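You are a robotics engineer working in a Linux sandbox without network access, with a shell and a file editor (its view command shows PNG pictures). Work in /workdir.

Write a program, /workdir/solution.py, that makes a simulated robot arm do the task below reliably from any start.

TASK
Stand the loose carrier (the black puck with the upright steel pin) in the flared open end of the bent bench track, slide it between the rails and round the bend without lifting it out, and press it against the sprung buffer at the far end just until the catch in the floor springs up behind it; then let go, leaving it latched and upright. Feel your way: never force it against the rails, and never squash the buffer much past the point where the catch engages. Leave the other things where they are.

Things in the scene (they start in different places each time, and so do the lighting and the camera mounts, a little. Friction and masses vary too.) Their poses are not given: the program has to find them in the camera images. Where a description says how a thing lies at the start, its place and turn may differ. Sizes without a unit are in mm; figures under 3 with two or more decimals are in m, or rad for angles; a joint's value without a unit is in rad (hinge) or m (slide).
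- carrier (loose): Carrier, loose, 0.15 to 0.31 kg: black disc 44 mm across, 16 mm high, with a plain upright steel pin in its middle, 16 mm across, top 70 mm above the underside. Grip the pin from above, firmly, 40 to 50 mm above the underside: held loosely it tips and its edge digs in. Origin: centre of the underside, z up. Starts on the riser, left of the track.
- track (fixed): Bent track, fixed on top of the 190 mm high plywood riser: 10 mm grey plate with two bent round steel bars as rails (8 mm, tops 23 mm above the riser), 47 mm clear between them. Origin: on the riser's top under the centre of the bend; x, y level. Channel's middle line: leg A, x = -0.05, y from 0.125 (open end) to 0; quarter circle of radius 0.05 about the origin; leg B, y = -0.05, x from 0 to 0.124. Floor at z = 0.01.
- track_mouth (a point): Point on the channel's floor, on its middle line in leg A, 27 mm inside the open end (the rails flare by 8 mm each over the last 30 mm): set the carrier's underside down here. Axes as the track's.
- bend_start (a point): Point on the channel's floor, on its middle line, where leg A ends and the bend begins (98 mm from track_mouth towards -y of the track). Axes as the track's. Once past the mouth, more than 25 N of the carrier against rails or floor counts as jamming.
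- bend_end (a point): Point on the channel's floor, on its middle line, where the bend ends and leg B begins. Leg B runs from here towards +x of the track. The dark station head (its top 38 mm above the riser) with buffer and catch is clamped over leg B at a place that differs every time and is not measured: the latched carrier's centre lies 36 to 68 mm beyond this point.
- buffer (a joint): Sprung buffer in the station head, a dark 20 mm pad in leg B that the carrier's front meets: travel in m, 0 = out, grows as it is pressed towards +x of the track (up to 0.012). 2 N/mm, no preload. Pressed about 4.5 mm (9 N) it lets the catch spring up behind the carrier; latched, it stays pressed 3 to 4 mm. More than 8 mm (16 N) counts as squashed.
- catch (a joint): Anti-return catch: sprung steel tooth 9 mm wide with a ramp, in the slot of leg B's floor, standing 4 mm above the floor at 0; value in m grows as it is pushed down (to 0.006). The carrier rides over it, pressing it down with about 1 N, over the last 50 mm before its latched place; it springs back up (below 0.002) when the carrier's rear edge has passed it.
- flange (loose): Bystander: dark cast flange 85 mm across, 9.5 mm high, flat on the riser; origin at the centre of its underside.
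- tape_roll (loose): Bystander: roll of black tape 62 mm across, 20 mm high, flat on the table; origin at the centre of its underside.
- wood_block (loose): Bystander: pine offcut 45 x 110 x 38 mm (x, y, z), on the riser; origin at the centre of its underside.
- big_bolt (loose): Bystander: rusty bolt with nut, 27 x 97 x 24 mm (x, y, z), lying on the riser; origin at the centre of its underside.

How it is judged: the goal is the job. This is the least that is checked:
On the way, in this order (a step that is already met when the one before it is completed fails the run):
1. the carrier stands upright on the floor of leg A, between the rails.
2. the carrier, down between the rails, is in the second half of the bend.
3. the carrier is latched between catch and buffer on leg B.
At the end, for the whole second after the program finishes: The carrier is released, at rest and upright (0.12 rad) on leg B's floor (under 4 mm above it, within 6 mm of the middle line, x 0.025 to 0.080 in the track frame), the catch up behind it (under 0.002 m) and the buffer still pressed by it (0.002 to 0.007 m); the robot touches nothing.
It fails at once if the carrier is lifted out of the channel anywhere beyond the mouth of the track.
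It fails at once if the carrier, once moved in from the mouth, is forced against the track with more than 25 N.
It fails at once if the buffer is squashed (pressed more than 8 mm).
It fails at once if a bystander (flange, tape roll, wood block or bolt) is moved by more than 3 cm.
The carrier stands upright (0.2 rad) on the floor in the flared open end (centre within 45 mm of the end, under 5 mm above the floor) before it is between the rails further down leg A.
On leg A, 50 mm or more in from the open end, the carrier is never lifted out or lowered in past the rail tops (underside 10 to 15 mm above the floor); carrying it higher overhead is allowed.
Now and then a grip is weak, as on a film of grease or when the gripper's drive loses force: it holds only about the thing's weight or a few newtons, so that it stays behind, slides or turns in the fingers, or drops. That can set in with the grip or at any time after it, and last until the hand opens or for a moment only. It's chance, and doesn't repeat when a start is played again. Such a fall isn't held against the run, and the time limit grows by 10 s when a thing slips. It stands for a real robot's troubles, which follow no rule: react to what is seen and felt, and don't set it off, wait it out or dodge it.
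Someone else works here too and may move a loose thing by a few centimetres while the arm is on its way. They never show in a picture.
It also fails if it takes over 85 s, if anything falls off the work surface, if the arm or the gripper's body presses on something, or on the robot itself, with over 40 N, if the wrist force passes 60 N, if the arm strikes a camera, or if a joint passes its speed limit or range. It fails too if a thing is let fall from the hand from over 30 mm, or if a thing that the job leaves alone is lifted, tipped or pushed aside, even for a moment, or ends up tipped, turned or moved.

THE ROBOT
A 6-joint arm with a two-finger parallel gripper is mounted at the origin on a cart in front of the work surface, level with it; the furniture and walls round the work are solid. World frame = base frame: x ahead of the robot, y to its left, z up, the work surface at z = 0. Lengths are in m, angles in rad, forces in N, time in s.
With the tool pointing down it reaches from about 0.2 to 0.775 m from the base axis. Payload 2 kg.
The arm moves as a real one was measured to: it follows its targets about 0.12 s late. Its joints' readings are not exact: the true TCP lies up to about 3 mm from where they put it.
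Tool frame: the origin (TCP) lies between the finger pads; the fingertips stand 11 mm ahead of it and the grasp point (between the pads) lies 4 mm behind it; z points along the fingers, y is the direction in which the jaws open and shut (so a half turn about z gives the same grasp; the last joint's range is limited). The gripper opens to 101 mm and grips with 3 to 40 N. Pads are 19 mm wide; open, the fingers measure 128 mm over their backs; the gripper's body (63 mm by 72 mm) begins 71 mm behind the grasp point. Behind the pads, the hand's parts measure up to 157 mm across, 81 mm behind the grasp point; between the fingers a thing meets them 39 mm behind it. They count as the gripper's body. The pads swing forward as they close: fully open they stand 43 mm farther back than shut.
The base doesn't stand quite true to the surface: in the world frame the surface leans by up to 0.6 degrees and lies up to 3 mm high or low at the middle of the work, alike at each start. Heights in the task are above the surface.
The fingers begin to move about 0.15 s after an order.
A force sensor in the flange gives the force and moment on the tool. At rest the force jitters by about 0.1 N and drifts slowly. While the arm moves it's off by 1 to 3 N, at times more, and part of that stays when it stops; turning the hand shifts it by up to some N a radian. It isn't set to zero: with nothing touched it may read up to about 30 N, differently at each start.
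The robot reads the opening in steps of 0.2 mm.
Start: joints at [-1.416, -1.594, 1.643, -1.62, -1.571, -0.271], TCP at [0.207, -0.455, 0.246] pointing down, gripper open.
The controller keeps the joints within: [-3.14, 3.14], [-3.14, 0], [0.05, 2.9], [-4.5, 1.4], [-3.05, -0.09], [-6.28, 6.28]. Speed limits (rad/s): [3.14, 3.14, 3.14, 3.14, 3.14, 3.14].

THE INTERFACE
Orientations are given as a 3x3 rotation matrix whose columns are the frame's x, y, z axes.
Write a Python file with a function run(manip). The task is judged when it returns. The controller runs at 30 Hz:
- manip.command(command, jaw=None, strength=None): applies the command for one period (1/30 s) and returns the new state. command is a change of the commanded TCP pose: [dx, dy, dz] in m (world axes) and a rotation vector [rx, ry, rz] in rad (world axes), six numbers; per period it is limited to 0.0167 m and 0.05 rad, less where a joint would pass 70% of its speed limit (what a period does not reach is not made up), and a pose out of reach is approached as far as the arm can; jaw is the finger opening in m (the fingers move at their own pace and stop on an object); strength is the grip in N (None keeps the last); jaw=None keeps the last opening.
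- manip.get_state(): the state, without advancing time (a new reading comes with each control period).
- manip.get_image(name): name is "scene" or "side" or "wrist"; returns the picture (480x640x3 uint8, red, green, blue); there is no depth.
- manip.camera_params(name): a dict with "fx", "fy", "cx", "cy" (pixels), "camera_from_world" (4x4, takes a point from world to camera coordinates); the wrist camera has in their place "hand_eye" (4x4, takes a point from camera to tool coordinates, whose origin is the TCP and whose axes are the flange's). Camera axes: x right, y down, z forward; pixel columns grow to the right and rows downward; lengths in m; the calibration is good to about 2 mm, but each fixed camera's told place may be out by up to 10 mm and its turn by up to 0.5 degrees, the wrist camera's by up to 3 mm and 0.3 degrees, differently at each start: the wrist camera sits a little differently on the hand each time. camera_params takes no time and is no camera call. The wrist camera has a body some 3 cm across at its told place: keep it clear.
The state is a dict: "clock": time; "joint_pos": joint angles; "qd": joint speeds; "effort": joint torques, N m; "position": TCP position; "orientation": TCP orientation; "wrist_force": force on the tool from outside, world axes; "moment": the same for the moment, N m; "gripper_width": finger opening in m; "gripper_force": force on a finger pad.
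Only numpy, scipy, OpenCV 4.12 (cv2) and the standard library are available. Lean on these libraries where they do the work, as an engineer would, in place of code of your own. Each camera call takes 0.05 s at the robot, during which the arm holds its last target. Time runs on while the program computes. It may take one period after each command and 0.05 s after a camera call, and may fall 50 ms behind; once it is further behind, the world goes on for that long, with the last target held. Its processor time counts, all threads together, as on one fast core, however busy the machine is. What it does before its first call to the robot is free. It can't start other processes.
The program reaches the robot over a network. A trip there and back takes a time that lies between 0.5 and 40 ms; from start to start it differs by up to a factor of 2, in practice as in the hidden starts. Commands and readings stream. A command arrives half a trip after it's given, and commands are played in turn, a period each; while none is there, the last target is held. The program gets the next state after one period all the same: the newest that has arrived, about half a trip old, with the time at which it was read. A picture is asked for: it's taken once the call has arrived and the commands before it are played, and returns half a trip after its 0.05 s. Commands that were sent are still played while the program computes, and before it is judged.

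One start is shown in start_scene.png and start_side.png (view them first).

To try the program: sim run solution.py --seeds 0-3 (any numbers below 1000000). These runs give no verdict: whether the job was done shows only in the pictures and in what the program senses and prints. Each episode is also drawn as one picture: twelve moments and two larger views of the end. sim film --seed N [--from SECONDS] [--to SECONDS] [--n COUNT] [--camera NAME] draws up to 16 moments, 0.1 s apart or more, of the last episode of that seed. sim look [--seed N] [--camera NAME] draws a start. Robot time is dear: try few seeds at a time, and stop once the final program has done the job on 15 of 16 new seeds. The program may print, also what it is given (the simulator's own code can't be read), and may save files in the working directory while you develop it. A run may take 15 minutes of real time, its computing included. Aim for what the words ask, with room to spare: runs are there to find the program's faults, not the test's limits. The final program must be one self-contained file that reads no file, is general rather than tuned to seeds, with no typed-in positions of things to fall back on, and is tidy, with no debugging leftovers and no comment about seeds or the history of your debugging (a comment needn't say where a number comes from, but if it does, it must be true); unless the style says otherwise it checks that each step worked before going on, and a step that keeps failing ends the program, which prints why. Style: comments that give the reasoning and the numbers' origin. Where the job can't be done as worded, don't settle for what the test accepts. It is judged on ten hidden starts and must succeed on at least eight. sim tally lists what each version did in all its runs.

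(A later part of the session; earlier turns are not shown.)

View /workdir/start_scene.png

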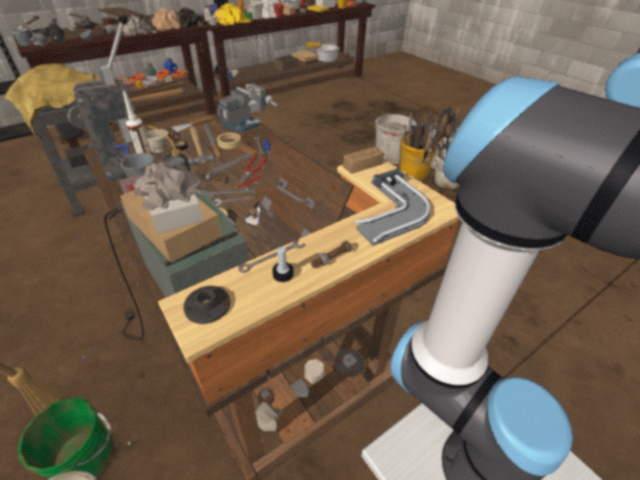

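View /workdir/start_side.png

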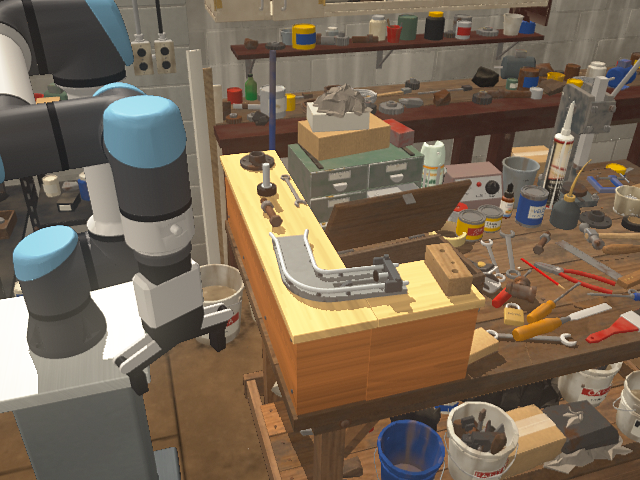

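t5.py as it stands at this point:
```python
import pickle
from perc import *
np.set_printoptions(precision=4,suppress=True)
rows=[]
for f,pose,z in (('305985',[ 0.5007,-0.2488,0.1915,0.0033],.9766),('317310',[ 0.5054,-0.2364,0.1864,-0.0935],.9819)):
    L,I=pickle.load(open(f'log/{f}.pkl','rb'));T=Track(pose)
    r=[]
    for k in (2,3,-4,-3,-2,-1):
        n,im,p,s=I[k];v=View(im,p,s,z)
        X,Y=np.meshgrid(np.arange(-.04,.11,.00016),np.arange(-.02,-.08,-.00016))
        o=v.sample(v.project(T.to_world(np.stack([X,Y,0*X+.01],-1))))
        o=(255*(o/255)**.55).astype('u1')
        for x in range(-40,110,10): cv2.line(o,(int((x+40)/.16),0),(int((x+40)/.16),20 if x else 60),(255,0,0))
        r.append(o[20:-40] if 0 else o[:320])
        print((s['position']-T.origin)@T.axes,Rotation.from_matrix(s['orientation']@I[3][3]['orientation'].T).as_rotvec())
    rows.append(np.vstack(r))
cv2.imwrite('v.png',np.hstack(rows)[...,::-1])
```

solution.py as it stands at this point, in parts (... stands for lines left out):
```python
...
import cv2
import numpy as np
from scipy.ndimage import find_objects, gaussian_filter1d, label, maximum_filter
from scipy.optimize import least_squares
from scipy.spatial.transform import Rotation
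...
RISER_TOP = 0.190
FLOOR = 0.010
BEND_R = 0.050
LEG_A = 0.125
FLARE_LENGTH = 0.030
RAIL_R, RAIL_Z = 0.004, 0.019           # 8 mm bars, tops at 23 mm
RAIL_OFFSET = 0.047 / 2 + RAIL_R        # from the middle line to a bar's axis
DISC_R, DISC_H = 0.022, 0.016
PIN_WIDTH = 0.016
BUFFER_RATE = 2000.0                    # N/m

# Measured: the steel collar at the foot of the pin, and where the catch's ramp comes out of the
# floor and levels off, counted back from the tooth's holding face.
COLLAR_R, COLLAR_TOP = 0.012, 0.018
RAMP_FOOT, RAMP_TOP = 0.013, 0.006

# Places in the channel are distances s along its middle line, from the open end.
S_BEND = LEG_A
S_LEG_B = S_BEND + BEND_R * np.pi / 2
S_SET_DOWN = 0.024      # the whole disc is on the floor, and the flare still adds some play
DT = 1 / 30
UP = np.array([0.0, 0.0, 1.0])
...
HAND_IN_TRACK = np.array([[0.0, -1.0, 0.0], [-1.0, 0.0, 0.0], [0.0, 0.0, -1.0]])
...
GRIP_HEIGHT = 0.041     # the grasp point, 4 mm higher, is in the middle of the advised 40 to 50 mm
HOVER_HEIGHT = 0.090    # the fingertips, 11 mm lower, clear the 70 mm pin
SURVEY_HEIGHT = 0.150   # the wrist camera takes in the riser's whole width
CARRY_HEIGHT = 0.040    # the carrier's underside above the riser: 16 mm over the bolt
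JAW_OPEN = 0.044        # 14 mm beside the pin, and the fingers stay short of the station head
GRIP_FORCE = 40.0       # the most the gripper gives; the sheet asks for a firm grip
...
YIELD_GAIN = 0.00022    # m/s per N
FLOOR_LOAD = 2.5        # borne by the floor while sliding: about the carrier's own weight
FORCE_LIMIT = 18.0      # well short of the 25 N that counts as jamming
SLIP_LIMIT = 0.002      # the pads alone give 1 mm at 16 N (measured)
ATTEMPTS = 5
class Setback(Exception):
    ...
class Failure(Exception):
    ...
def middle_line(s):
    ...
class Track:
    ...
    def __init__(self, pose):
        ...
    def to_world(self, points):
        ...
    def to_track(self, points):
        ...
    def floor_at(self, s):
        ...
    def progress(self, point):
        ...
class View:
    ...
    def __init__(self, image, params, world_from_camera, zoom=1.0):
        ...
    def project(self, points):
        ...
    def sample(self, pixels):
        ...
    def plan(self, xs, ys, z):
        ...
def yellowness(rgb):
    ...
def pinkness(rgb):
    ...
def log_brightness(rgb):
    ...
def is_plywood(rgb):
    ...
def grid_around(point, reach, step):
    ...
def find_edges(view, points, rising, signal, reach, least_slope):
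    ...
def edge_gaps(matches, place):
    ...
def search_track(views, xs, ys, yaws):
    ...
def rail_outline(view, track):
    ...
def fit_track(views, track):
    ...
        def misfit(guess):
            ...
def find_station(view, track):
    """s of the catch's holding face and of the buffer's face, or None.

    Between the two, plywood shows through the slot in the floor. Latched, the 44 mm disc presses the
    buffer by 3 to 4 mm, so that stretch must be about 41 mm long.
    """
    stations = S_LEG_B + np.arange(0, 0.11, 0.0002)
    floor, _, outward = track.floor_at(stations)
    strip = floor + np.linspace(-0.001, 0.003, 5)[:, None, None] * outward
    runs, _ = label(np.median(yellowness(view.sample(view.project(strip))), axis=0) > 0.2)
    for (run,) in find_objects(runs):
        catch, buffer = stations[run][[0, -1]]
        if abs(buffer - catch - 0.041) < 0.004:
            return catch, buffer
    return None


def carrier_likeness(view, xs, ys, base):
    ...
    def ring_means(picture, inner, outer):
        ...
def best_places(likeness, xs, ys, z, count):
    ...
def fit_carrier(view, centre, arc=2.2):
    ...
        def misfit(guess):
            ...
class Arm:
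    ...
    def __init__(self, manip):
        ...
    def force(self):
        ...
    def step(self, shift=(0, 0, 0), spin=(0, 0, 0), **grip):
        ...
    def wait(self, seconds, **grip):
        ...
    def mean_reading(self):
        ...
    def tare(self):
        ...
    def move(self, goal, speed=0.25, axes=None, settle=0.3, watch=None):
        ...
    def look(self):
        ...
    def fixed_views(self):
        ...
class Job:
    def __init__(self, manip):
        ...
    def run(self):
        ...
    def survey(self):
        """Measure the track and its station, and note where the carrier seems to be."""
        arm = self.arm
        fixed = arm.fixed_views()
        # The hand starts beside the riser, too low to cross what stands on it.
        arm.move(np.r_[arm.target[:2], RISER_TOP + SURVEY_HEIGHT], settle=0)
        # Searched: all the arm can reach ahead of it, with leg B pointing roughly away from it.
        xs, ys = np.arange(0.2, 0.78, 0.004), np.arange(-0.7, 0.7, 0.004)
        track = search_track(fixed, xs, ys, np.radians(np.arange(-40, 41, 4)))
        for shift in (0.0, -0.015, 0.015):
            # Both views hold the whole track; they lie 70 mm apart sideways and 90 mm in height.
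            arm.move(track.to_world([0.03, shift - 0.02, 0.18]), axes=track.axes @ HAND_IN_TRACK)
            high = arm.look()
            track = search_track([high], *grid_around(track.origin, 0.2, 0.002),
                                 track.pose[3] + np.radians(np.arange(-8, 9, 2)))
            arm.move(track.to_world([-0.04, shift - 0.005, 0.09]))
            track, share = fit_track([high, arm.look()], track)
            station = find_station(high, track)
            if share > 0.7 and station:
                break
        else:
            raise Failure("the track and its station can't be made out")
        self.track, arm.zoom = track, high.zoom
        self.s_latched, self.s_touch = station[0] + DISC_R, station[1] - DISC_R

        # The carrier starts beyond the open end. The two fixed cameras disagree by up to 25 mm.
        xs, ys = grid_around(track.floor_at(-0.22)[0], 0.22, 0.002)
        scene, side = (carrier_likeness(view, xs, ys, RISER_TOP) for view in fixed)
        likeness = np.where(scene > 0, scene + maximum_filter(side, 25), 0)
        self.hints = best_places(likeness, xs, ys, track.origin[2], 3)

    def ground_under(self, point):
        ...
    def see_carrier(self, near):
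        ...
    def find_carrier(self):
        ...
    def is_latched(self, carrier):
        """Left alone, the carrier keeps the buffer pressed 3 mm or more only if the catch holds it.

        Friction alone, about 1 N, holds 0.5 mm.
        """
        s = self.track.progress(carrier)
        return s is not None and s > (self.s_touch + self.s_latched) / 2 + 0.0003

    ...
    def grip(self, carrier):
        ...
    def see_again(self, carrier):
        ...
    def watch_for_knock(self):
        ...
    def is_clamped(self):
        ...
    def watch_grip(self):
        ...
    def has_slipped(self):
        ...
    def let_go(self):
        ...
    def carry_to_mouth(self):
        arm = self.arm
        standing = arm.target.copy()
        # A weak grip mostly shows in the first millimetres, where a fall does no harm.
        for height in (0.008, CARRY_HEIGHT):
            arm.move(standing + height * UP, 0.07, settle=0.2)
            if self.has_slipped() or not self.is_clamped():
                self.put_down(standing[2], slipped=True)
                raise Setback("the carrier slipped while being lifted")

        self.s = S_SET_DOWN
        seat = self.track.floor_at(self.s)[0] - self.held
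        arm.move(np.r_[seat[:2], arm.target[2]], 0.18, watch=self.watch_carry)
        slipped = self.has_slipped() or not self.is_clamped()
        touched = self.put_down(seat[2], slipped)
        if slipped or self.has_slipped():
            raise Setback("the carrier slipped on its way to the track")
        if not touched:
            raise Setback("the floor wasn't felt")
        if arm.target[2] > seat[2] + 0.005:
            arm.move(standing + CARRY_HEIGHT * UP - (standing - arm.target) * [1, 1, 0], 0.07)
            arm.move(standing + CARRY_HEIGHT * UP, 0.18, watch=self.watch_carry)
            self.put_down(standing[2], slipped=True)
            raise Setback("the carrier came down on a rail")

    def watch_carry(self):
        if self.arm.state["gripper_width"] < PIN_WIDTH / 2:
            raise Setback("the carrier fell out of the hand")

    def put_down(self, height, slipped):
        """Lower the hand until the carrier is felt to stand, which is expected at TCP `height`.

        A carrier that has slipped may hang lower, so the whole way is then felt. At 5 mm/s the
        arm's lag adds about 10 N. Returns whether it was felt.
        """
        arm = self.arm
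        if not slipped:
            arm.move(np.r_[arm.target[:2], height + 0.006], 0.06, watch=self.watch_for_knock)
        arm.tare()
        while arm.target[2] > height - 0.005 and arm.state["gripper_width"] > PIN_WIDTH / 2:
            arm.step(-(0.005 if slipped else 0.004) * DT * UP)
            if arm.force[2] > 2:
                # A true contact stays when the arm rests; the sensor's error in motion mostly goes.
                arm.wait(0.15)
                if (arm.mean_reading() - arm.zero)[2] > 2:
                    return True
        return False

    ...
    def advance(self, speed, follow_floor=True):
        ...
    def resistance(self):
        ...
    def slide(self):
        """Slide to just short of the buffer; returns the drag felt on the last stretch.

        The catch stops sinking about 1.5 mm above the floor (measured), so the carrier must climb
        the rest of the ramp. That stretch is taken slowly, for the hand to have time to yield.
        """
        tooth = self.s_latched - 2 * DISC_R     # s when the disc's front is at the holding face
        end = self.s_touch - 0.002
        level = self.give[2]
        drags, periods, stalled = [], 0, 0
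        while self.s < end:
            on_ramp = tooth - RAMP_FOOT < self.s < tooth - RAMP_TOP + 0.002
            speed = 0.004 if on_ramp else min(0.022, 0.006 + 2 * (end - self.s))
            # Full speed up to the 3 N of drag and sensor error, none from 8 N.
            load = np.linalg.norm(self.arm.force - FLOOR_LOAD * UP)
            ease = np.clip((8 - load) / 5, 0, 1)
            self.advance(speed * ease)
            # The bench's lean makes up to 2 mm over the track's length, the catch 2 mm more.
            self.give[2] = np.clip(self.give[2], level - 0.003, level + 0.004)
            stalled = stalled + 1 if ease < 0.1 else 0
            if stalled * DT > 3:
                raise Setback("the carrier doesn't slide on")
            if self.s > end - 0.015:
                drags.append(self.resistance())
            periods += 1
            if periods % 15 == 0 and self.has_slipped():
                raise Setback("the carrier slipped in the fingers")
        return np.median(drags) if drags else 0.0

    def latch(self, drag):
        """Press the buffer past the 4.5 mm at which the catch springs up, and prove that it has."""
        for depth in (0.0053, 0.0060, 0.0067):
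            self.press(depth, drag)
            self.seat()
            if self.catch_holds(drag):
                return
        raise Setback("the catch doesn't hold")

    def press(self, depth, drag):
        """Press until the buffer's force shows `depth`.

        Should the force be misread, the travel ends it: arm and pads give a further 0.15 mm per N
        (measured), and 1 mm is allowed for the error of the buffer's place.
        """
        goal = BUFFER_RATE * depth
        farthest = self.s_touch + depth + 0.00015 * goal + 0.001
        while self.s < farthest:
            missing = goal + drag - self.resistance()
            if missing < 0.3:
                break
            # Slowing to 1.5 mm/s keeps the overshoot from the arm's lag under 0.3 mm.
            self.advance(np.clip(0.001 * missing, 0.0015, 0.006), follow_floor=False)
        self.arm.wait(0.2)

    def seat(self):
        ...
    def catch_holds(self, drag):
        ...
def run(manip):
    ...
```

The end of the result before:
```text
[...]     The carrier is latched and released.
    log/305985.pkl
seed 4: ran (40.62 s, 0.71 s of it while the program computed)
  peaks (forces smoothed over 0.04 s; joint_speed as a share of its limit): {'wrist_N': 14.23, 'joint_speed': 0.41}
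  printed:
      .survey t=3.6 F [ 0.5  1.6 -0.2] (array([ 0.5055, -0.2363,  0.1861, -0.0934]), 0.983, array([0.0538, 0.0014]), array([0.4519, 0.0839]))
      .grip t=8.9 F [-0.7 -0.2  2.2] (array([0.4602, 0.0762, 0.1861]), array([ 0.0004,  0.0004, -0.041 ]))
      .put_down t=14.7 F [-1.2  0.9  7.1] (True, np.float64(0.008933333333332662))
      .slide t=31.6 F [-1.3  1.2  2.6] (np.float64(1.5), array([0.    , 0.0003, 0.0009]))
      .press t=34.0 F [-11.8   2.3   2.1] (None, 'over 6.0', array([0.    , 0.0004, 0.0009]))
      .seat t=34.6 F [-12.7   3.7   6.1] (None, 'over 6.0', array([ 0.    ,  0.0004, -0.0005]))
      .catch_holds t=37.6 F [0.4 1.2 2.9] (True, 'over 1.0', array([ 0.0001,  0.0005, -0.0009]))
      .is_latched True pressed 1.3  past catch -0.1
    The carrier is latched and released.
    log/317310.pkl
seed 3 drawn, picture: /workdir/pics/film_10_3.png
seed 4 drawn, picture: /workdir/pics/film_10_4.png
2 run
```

```bash
cd /workdir; cat > plot.py <<'E'
import pickle,sys,cv2,numpy as np
out=[]
for a in sys.argv[1:]:
    f,t0,t1=a.split(':');t0=float(t0);t1=float(t1)
    L,I=pickle.load(open(f'log/{f}.pkl','rb'))
    b=L[0][1]['wrist_force']
    L=[l for l in L if t0<=l[1]['clock']<=t1]
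    t=np.array([s['clock'] for p,s in L]);F=np.array([s['wrist_force']-b for p,s in L]);P=np.array([s['position'] for p,s in L])*1e3
    im=np.full((600,1800,3),255,'u1');X=(t-t0)/(t1-t0)*1800
    for v in range(-15,16,5): cv2.line(im,(0,300-v*18),(1800,300-v*18),(210,210,210));cv2.putText(im,str(v),(0,300-v*18),0,.5,0)
    for k in range(int(t0)+1,int(t1)+1): x=int((k-t0)/(t1-t0)*1800);cv2.line(im,(x,0),(x,600),(220,220,220));cv2.putText(im,str(k),(x,590),0,.5,0)
    W=np.array([s['gripper_width'] for p,s in L])*1e3;G=np.array([s['gripper_force'] for p,s in L])
    for y,c in ((F[:,0],(0,0,255)),(F[:,1],(0,160,0)),(F[:,2],(255,0,0)),((P[:,2]-P[:,2].min())*4+5,(0,0,0)),((P[:,0]-P[:,0].max())+15,(200,0,200)),(W-29,(0,180,200)),(G/4-20,(200,200,0))):
        cv2.polylines(im,[np.c_[X,300-18*y].astype('i4')],False,c,1,cv2.LINE_AA)
    out.append(im)
cv2.imwrite('v.png',np.vstack(out))
E
python3 plot.py 305985:21:38 317310:22:39; cat > t5.py <<'E'
import pickle,sys
from solution import *
def V(I,k,z):
    n,im,p,s=I[k];t=np.eye(4);t[:3,:3]=s['orientation'];t[:3,3]=s['position'];return View(im,p,t@p['hand_eye'],z)
rows=[]
for f,pose,z in (('305985',[ 0.5008,-0.2488,0.1914,0.0035],.975),('317310',[ 0.5055,-0.2363,0.1861,-0.0934],.983)):
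    L,I=pickle.load(open(f'log/{f}.pkl','rb'));T=Track(pose)
    r=[]
    for k in (2,3,-1):
        v=V(I,k,z)
        st=find_station(v,T);print(None if st is None else np.array(st)-S_LEG_B)
        X,Y=np.meshgrid(np.arange(-.02,.11,.00014),np.arange(-.02,-.08,-.00014))
        o=v.sample(v.project(T.to_world(np.stack([X,Y,0*X+.01],-1))))
        o=(255*(o/255)**.55).astype('u1')
        for x in range(-20,110,10): cv2.line(o,(int((x+20)/.14),0),(int((x+20)/.14),20 if x else 60),(255,0,0))
        r.append(o)
    rows.append(np.vstack(r))
cv2.imwrite('v2.png',np.hstack(rows)[...,::-1])
E
python3 t5.py
```

View /workdir/v.png

View /workdir/v2.png

```text
[0.0178 0.0588]
[0.0174 0.0588]
None
[0.0332 0.076 ]
[0.034 0.076]
None
```

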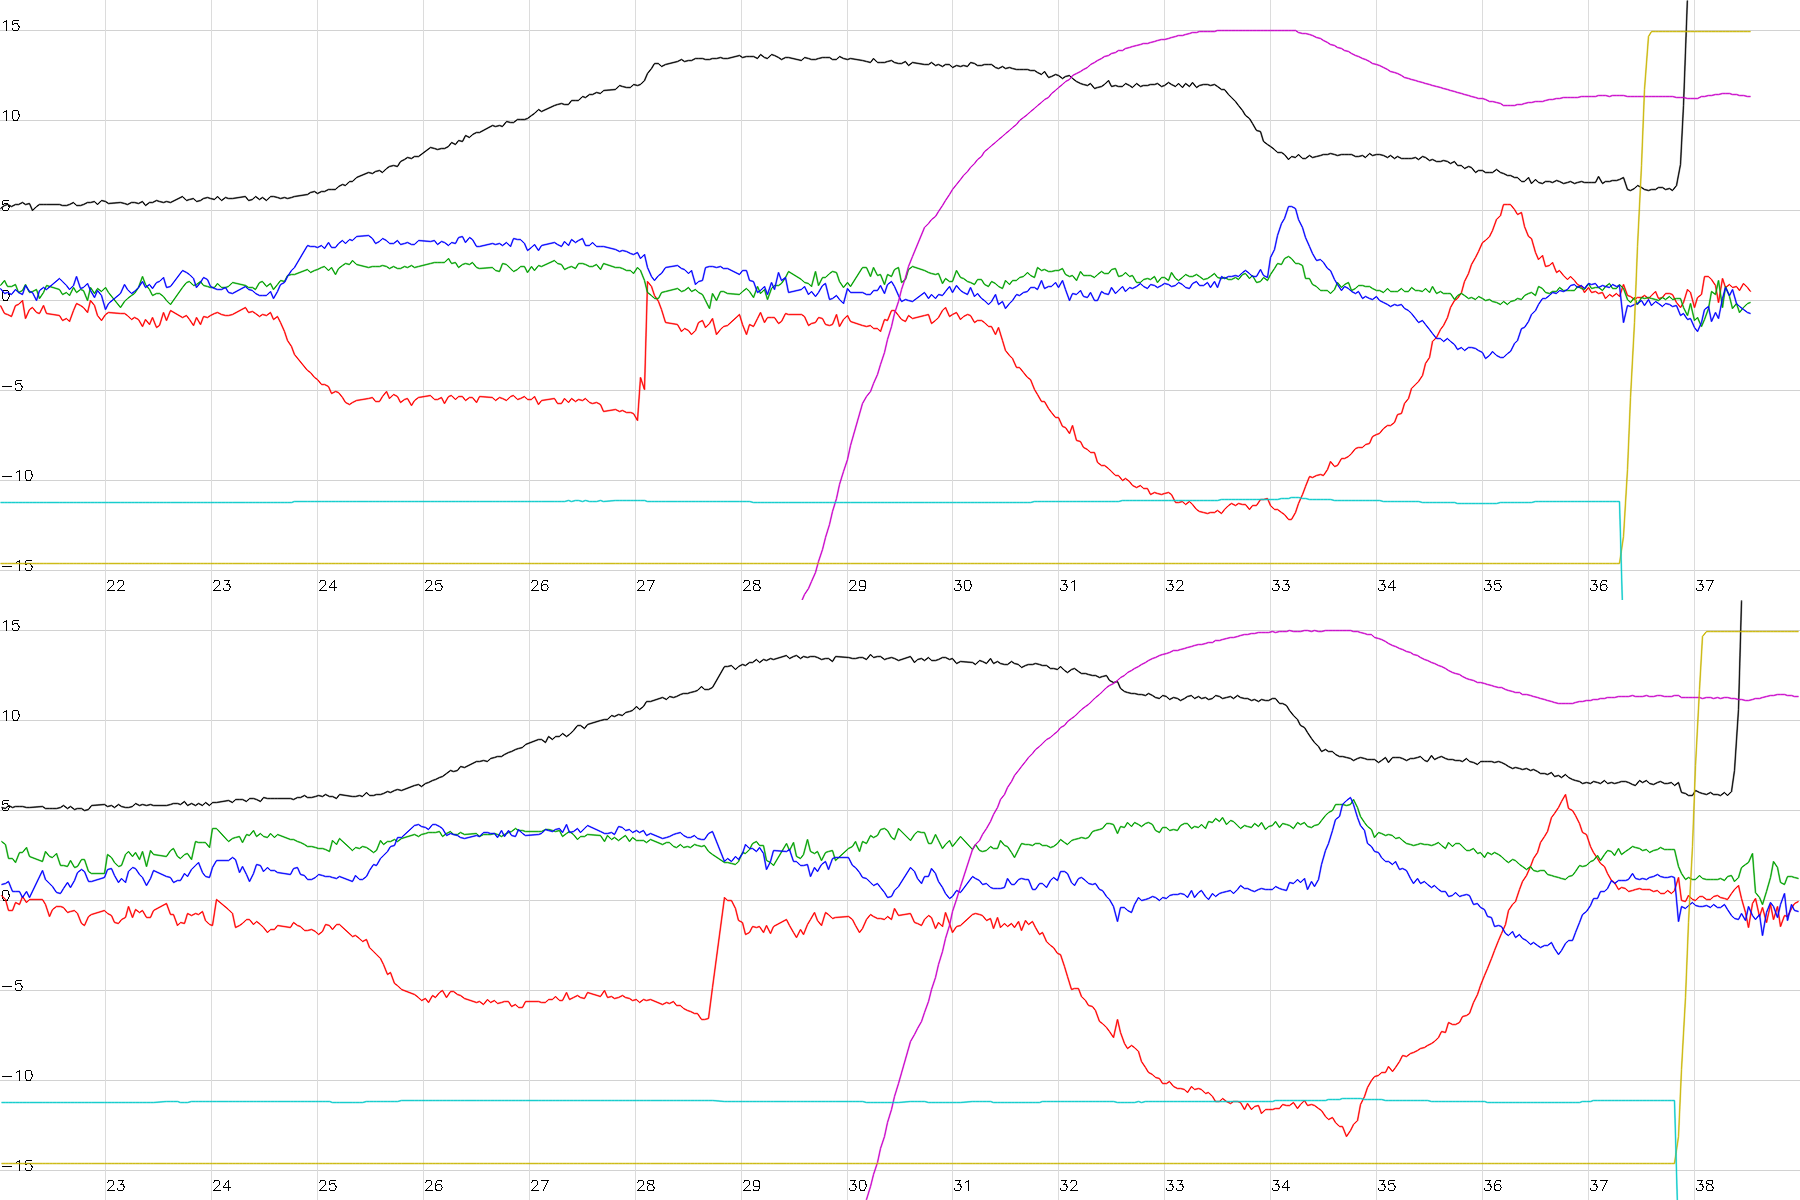

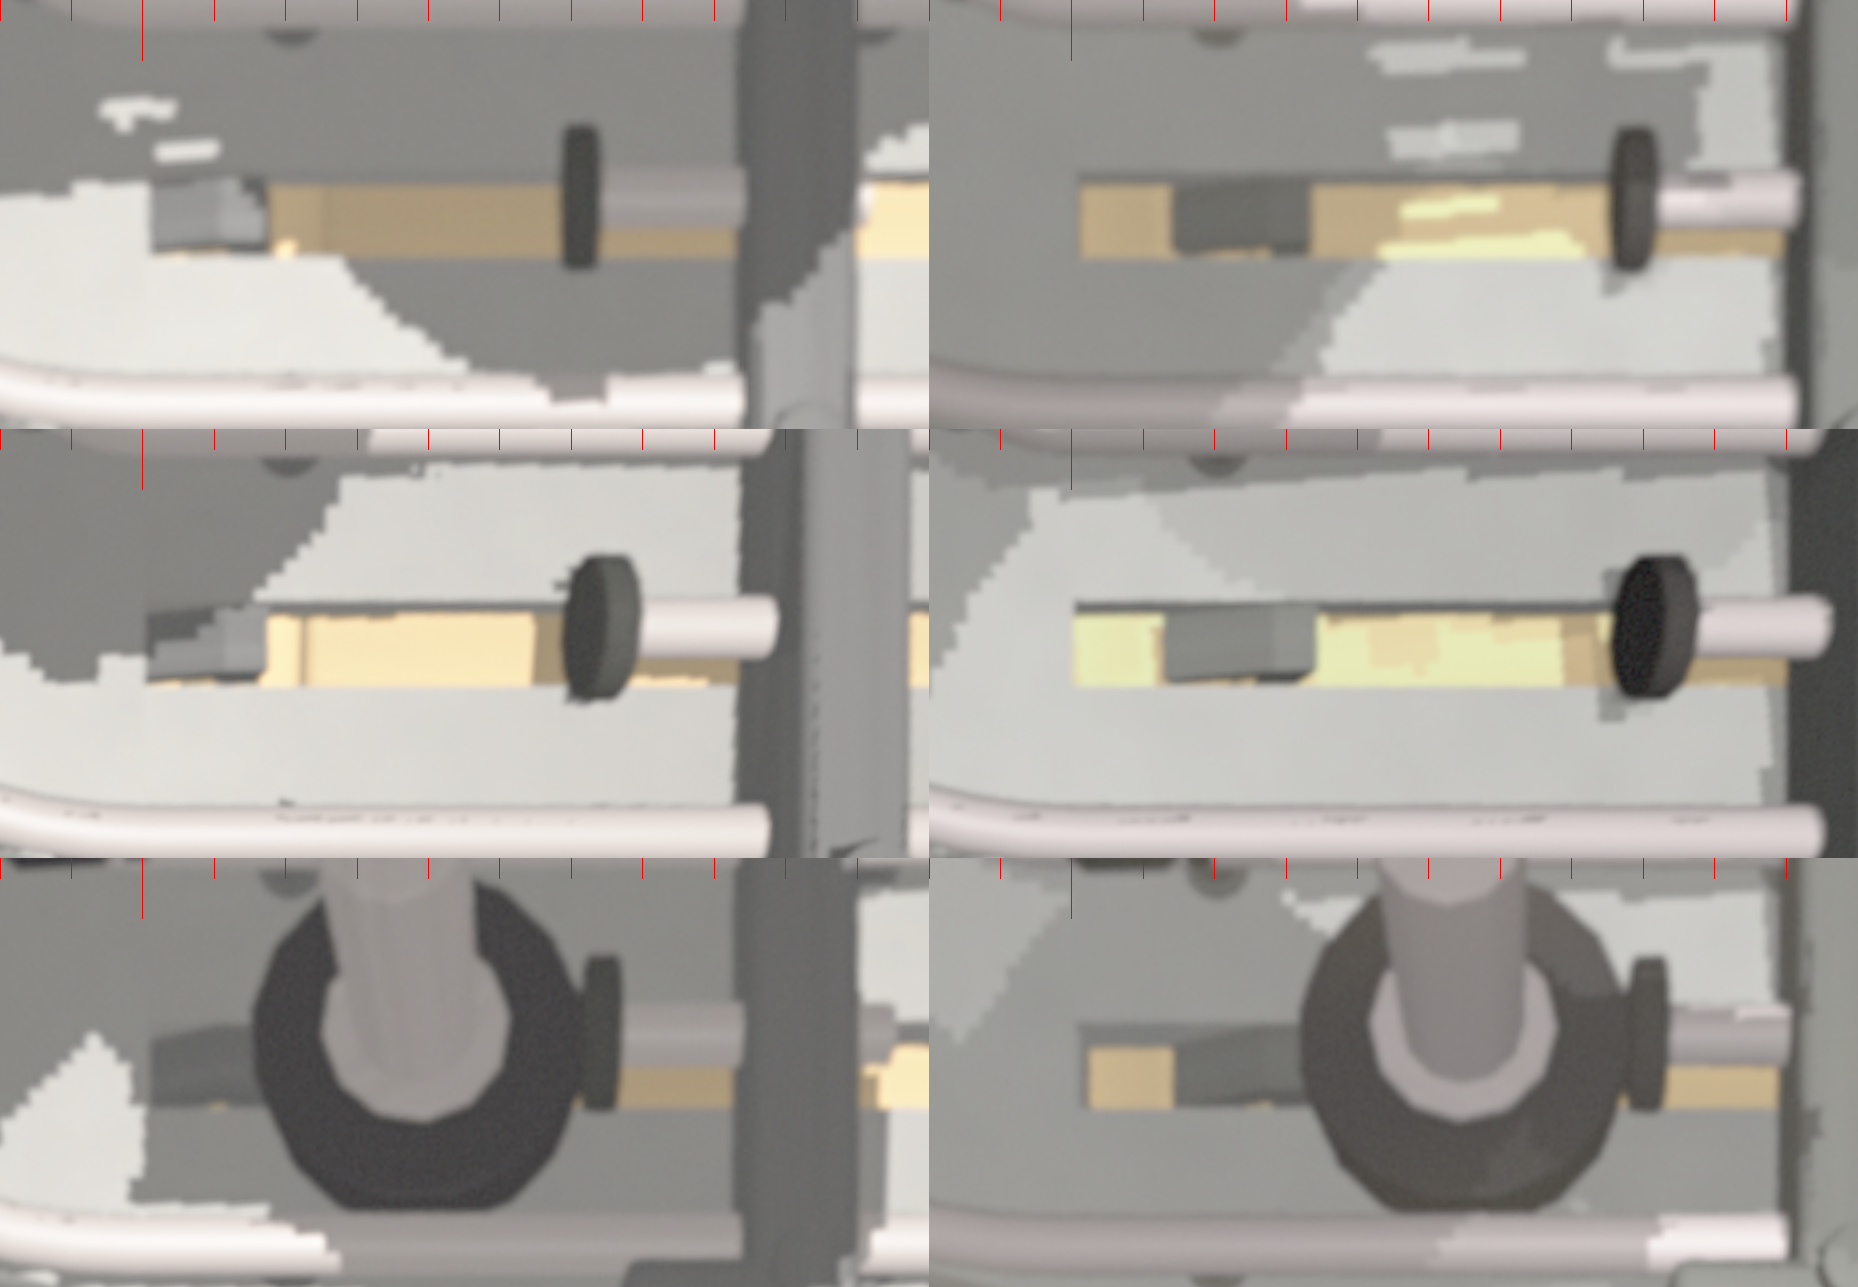

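```bash
cd /workdir; python3 - <<'E'
s=open('solution.py').read()
def rep(a,b):
    global s
    assert s.count(a)==1,a
    s=s.replace(a,b)
rep("BUFFER_RATE = 2000.0                    # N/m\n","BUFFER_RATE = 2000.0                    # N/m\nLATCHED_PRESS = 0.0035                  # the buffer's travel with the carrier latched\n")
rep('''    """s of the catch's holding face and of the buffer's face, or None.

    Between the two, plywood shows through the slot in the floor. Latched, the 44 mm disc presses the
    buffer by 3 to 4 mm, so that stretch must be about 41 mm long.
    """''','''    """s of the latched carrier's centre, or None if the station isn't seen.

    Between catch and buffer, plywood shows through the slot in the floor, over the disc's width less
    the latched buffer's travel. The latched centre lies 0.6 mm past that stretch's middle (measured).
    """''')
rep('''        if abs(buffer - catch - 0.041) < 0.004:
            return catch, buffer''','''        if abs(buffer - catch - (2 * DISC_R - LATCHED_PRESS)) < 0.005:
            return (catch + buffer) / 2 + 0.0006''')
rep("station = find_station(high, track)\n            if share > 0.7 and station:","self.s_latched = find_station(high, track)\n            if share > 0.7 and self.s_latched is not None:")
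rep("self.s_latched, self.s_touch = station[0] + DISC_R, station[1] - DISC_R","self.s_touch = self.s_latched - LATCHED_PRESS")
rep("s > (self.s_touch + self.s_latched) / 2 + 0.0003","s > self.s_latched - 0.0013")
rep('''            arm.move(standing + CARRY_HEIGHT * UP - (standing - arm.target) * [1, 1, 0], 0.07)
''','''            arm.move(np.r_[arm.target[:2], standing[2] + CARRY_HEIGHT], 0.07)
''')
rep('''        A carrier that has slipped may hang lower, so the whole way is then felt. At 5 mm/s the
        arm's lag adds about 10 N. Returns whether it was felt.''','''        The way is felt from just above the rails' tops, or from the start if the carrier has
        slipped and may hang lower. At 5 mm/s the arm's lag adds about 8 N. Returns whether the
        carrier was felt to stand.''')
rep("height + 0.006], 0.06, watch=self.watch_for_knock)","height + RAIL_Z + RAIL_R - FLOOR + 0.002], 0.06)")
rep("-(0.005 if slipped else 0.004) * DT","-0.005 * DT")
rep('''            self.advance(speed * ease)
''','''            if on_ramp:
                # Friction can hide the ramp's upward push, so the backward push counts as well.
                self.give[2] += YIELD_GAIN * max(self.resistance() - 3, 0) * DT
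            self.advance(speed * ease)
''')
rep("arm and pads give a further 0.15 mm per N\n        (measured), and 1 mm is allowed for the error of the buffer's place.","arm and pads give a further 0.2 mm per N\n        (measured), and 0.8 mm is allowed for the error of the buffer's place.")
rep("0.00015 * goal + 0.001","0.0002 * goal + 0.0008")
rep("(0.0053, 0.0060, 0.0067)","(0.0053, 0.0059, 0.0065)")
open('solution.py','w').write(s)
s=open('dbg.py').read()
s+='''
_jr=Job.run; _fs=find_station; _S={}
def find_station(v,t):
    _S['v']=v; return _fs(v,t)
def _run2(j):
    _jr(j); print('  .done t=%.1f'%j.arm.state['clock'])
    v=_S['v']; a=j.arm; T=j.track
    a.move(a.target+v.eye-a.look().eye,settle=.4); w=a.look(); e=[]
    for u in (v,w):
        ss=j.s_touch+DISC_R+np.arange(0.003,.016,.0001); fl,_,o=T.floor_at(ss)
        p=log_brightness(u.sample(u.project(fl+.0155*UP+np.linspace(-.001,.001,3)[:,None,None]*o))).mean(0)
        e.append(ss[gaussian_filter1d(p,4,order=1,mode='nearest').argmax()])
    print('  .BUFFER %.1f mm'%((e[1]-e[0])*1e3))
Job.run=_run2
'''
open('dbg.py','w').write(s)
E
cat solution.py dbg.py wrap.py > dev.py; sim run dev.py --seeds 10-17 | cut -c1-260
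```

```text
seed 10: ran (43.21 s, 0.8 s of it while the program computed)
  peaks (forces smoothed over 0.04 s; joint_speed as a share of its limit): {'wrist_N': 13.74, 'joint_speed': 0.4}
  printed:
      .survey t=3.8 F [0.5 0.1 0.9] (array([ 0.5127, -0.2354,  0.1869, -0.0819]), 0.984, array([0.0487, 0.0035]), array([0.4451, 0.1145]))
      .grip t=9.3 F [-0.9 -0.3  3.6] (array([0.4551, 0.1101, 0.1869]), array([ 0.0028,  0.0002, -0.041 ]))
      .put_down t=16.6 F [-2.2  1.4  8.8] (True, np.float64(0.008833333333333089))
      .slide t=32.8 F [-1.5  1.7  3. ] (np.float64(1.7), array([0.    , 0.0005, 0.0011]))
      .press t=35.3 F [-12.1   2.5   2.9] (None, 'over 8.2', array([0.    , 0.0007, 0.0011]))
      .seat t=36.1 F [-12.3   3.4   6. ] (None, 'over 8.2', array([ 0.    ,  0.0008, -0.0003]))
      .catch_holds t=39.1 F [0.4 1.2 2.8] (True, 'over 3.1', array([ 0.    ,  0.0008, -0.0008]))
      .is_latched True pressed 3.4  past catch -0.1
      .done t=40.5
      .BUFFER 3.3 mm
    The carrier is latched and released.
    log/304504.pkl
seed 11: ran (41.12 s, 0.81 s of it while the program computed)
  peaks (forces smoothed over 0.04 s; joint_speed as a share of its limit): {'wrist_N': 12.18, 'joint_speed': 0.44}
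  printed:
      .survey t=3.6 F [-0.5  0.1  0.5] (array([ 0.4741, -0.2269,  0.1913, -0.1061]), 0.981, array([0.0362, 0.0035]), array([0.417 , 0.1555]))
      .grip t=9.2 F [-0.8 -0.3  3.5] (array([0.4302, 0.1511, 0.1913]), array([-0.0006,  0.0001, -0.041 ]))
      .put_down t=16.6 F [-1.1  0.5  7.9] (True, np.float64(0.008833333333333672))
      .slide t=31.4 F [-1.2  0.7  2.5] (np.float64(1.1), array([ 0.   , -0.   ,  0.001]))
      .press t=33.5 F [-9.9  1.9  2. ] (None, 'over 8.3', array([ 0.   , -0.   ,  0.001]))
      .seat t=34.3 F [-10.9   2.7   6.8] (None, 'over 8.3', array([ 0.    , -0.    , -0.0006]))
      .catch_holds t=37.0 F [0.6 0.6 2.7] (True, 'over 4.2', array([ 0.    ,  0.    , -0.0009]))
      .is_latched True pressed 4.3  past catch 0.8
      .done t=38.4
      .BUFFER 3.1 mm
    The carrier is latched and released.
    log/303511.pkl
seed 12: stopped at 6.72 s: the force at the wrist passed 60 N (6.72 s, 0.22 s of it while the program computed)
  peaks (forces smoothed over 0.04 s; joint_speed as a share of its limit): {'wrist_N': 60.08, 'joint_speed': 0.41}
seed 13: ran (9.52 s, 0.27 s of it while the program computed)
  peaks (forces smoothed over 0.04 s; joint_speed as a share of its limit): {'wrist_N': 1.36, 'joint_speed': 0.4}
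  printed:
    Giving up: the track and its station can't be made out.
    log/301243.pkl
seed 14: ran (43.53 s, 0.8 s of it while the program computed)
  peaks (forces smoothed over 0.04 s; joint_speed as a share of its limit): {'wrist_N': 14.24, 'joint_speed': 0.36}
  printed:
      .survey t=3.6 F [-0.3  0.2  0.1] (array([ 0.499 , -0.2555,  0.1893,  0.0593]), 0.981, array([0.0531, 0.0035]), array([0.4166, 0.152 ]))
      .grip t=9.4 F [-0.9 -0.3  3.2] (array([0.425 , 0.1449, 0.1893]), array([-0.0002,  0.0005, -0.041 ]))
      .put_down t=17.0 F [-1.1  0.2  9.1] (True, np.float64(0.00850000000000007))
      .slide t=33.1 F [-0.9  1.1  2. ] (np.float64(1.1), array([-0.    ,  0.0006,  0.0009]))
      .press t=35.7 F [-11.6   0.9   2.4] (None, 'over 8.2', array([-0.    ,  0.0008,  0.0009]))
      .seat t=36.4 F [-12.6   2.1   6.4] (None, 'over 8.2', array([-0.    ,  0.0009, -0.0006]))
      .catch_holds t=39.4 F [0.3 0.3 2.7] (True, 'over 3.0', array([-0.    ,  0.001 , -0.0009]))
      .is_latched True pressed 3.2  past catch -0.3
      .done t=40.8
      .BUFFER 3.5 mm
    The carrier is latched and released.
    log/327543.pkl
seed 15: ran (42.76 s, 0.72 s of it while the program computed)
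  peaks (forces smoothed over 0.04 s; joint_speed as a share of its limit): {'wrist_N': 13.32, 'joint_speed': 0.4}
  printed:
      .survey t=3.7 F [-0.2 -0.1  0.6] (array([ 0.5077, -0.2176,  0.1954, -0.1037]), 0.964, array([0.0504, 0.0035]), array([ 0.4177,  0.1627,  0.4477,  0.3087,  0.4257, -0.0813]))
      .grip t=9.2 F [-0.5  0.1  3. ] (array([0.4432, 0.1591, 0.1954]), array([ 0.0036,  0.    , -0.041 ]))
      .put_down t=16.7 F [-3.   1.1  9.7] (True, np.float64(0.008666666666667662))
      .slide t=32.7 F [-1.5  1.9  2. ] (np.float64(1.4), array([-0.0001,  0.0003,  0.001 ]))
      .press t=35.1 F [-10.9   2.6   2.6] (None, 'over 8.3', array([-0.0001,  0.0005,  0.001 ]))
      .seat t=35.8 F [-11.3   3.3   6.6] (None, 'over 8.3', array([-0.0001,  0.0006, -0.0005]))
      .catch_holds t=38.7 F [0.1 0.8 2.9] (True, 'over 3.7', array([-0.    ,  0.0007, -0.0008]))
      .is_latched True pressed 3.7  past catch 0.2
      .done t=40.1
      .BUFFER 3.2 mm
    The carrier is latched and released.
    log/294648.pkl
seed 16: ran (9.12 s, 0.25 s of it while the program computed)
  peaks (forces smoothed over 0.04 s; joint_speed as a share of its limit): {'wrist_N': 1.34, 'joint_speed': 0.39}
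  printed:
    Giving up: the track and its station can't be made out.
    log/298622.pkl
seed 17: ran (41.38 s, 0.7 s of it while the program computed)
  peaks (forces smoothed over 0.04 s; joint_speed as a share of its limit): {'wrist_N': 11.67, 'joint_speed': 0.44}
  printed:
      .survey t=3.6 F [ 1.5 -0.2  0.7] (array([ 0.484 , -0.2432,  0.1914, -0.068 ]), 0.985, array([0.0529, 0.0035]), array([0.4576, 0.0284]))
      .grip t=8.8 F [-0.6  0.4  2. ] (array([0.4582, 0.0137, 0.1914]), array([ 0.0007,  0.0002, -0.041 ]))
      .put_down t=15.5 F [-1.7  0.9  5.8] (True, np.float64(0.008833333333333783))
      .slide t=31.6 F [-1.7  1.4  2.7] (np.float64(1.4), array([-0.    ,  0.0001,  0.0005]))
      .press t=33.6 F [-10.1   1.6   2. ] (None, 'over 8.3', array([-0.    ,  0.0001,  0.0005]))
      .seat t=34.3 F [-10.6   2.1   6. ] (None, 'over 8.3', array([-0.    ,  0.0001, -0.0008]))
      .catch_holds t=37.2 F [0.3 1.4 2.9] (True, 'over 3.6', array([-0.    ,  0.0001, -0.0011]))
      .is_latched True pressed 4.2  past catch 0.7
      .done t=38.7
      .BUFFER 3.2 mm
    The carrier is latched and released.
    log/325453.pkl
seed 10 drawn, picture: /workdir/pics/film_18_10.png
seed 11 drawn, picture: /workdir/pics/film_18_11.png
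seed 12 drawn, picture: /workdir/pics/film_18_12.png
seed 13 drawn, picture: /workdir/pics/film_18_13.png
seed 14 drawn, picture: /workdir/pics/film_18_14.png
seed 15 drawn, picture: /workdir/pics/film_18_15.png
seed 16 drawn, picture: /workdir/pics/film_18_16.png
seed 17 drawn, picture: /workdir/pics/film_18_17.png
8 run
```

View /workdir/pics/film_18_12.png

```bash
cd /workdir; ls log; python3 -c "
import pickle,cv2,numpy as np
r=[]
for f in ('301243','298622'):
    L,I=pickle.load(open(f'log/{f}.pkl','rb'));print(len(I))
    a=[I[k][1] for k in (0,1,2,3,4,5)]
    r+=[np.hstack(a[i:i+3]) for i in (0,3)]
cv2.imwrite('v.png',np.vstack(r)[...,::-1])"
```

View /workdir/v.png

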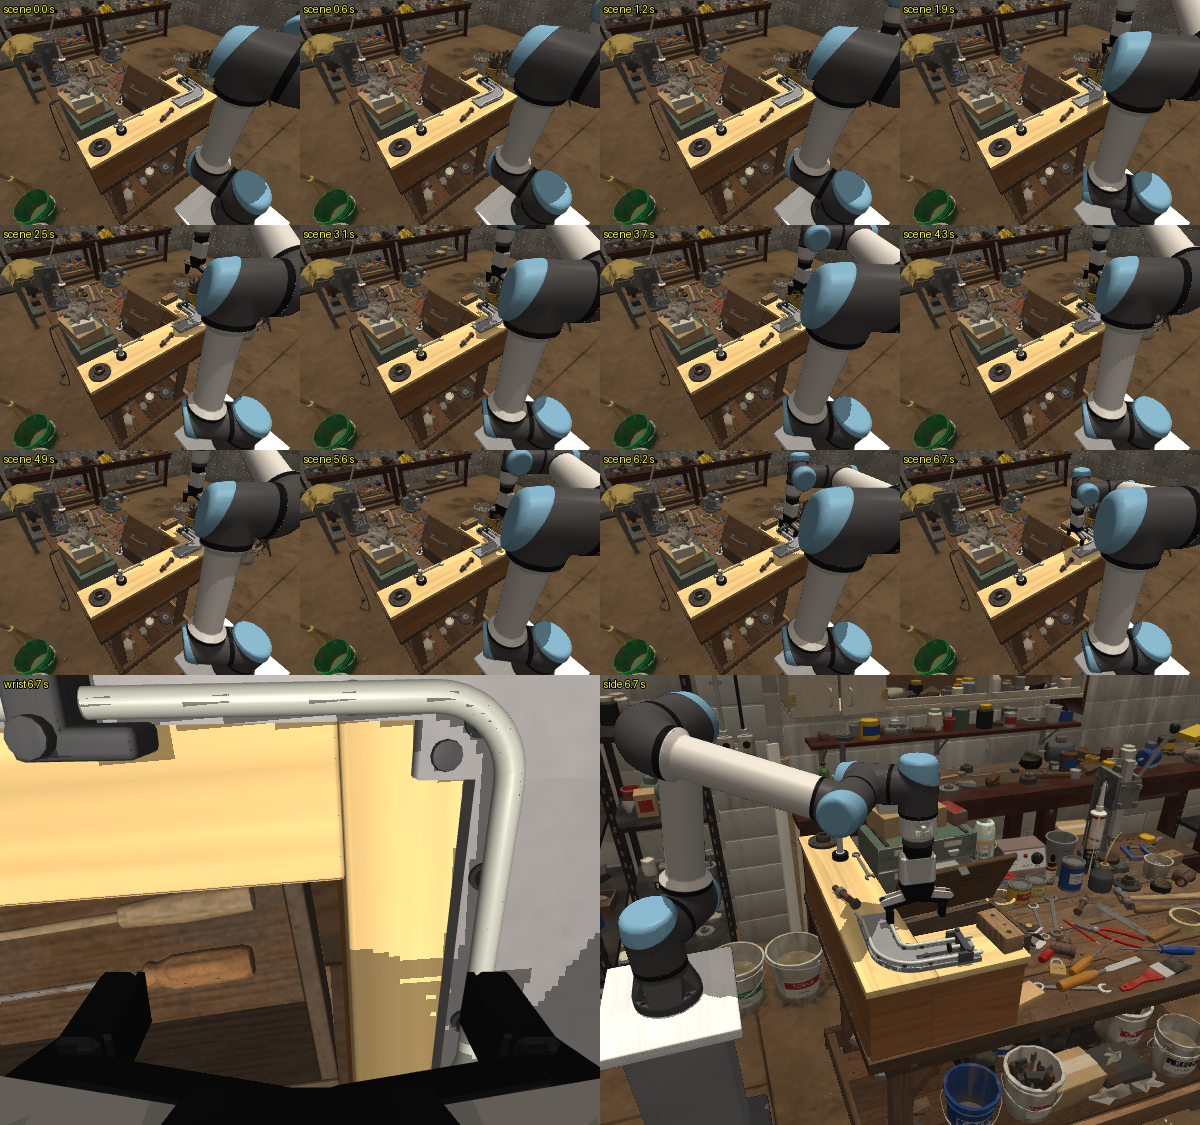

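```text
294648.pkl
298622.pkl
301243.pkl
303511.pkl
304504.pkl
305985.pkl
317310.pkl
325453.pkl
327543.pkl
8
8
```

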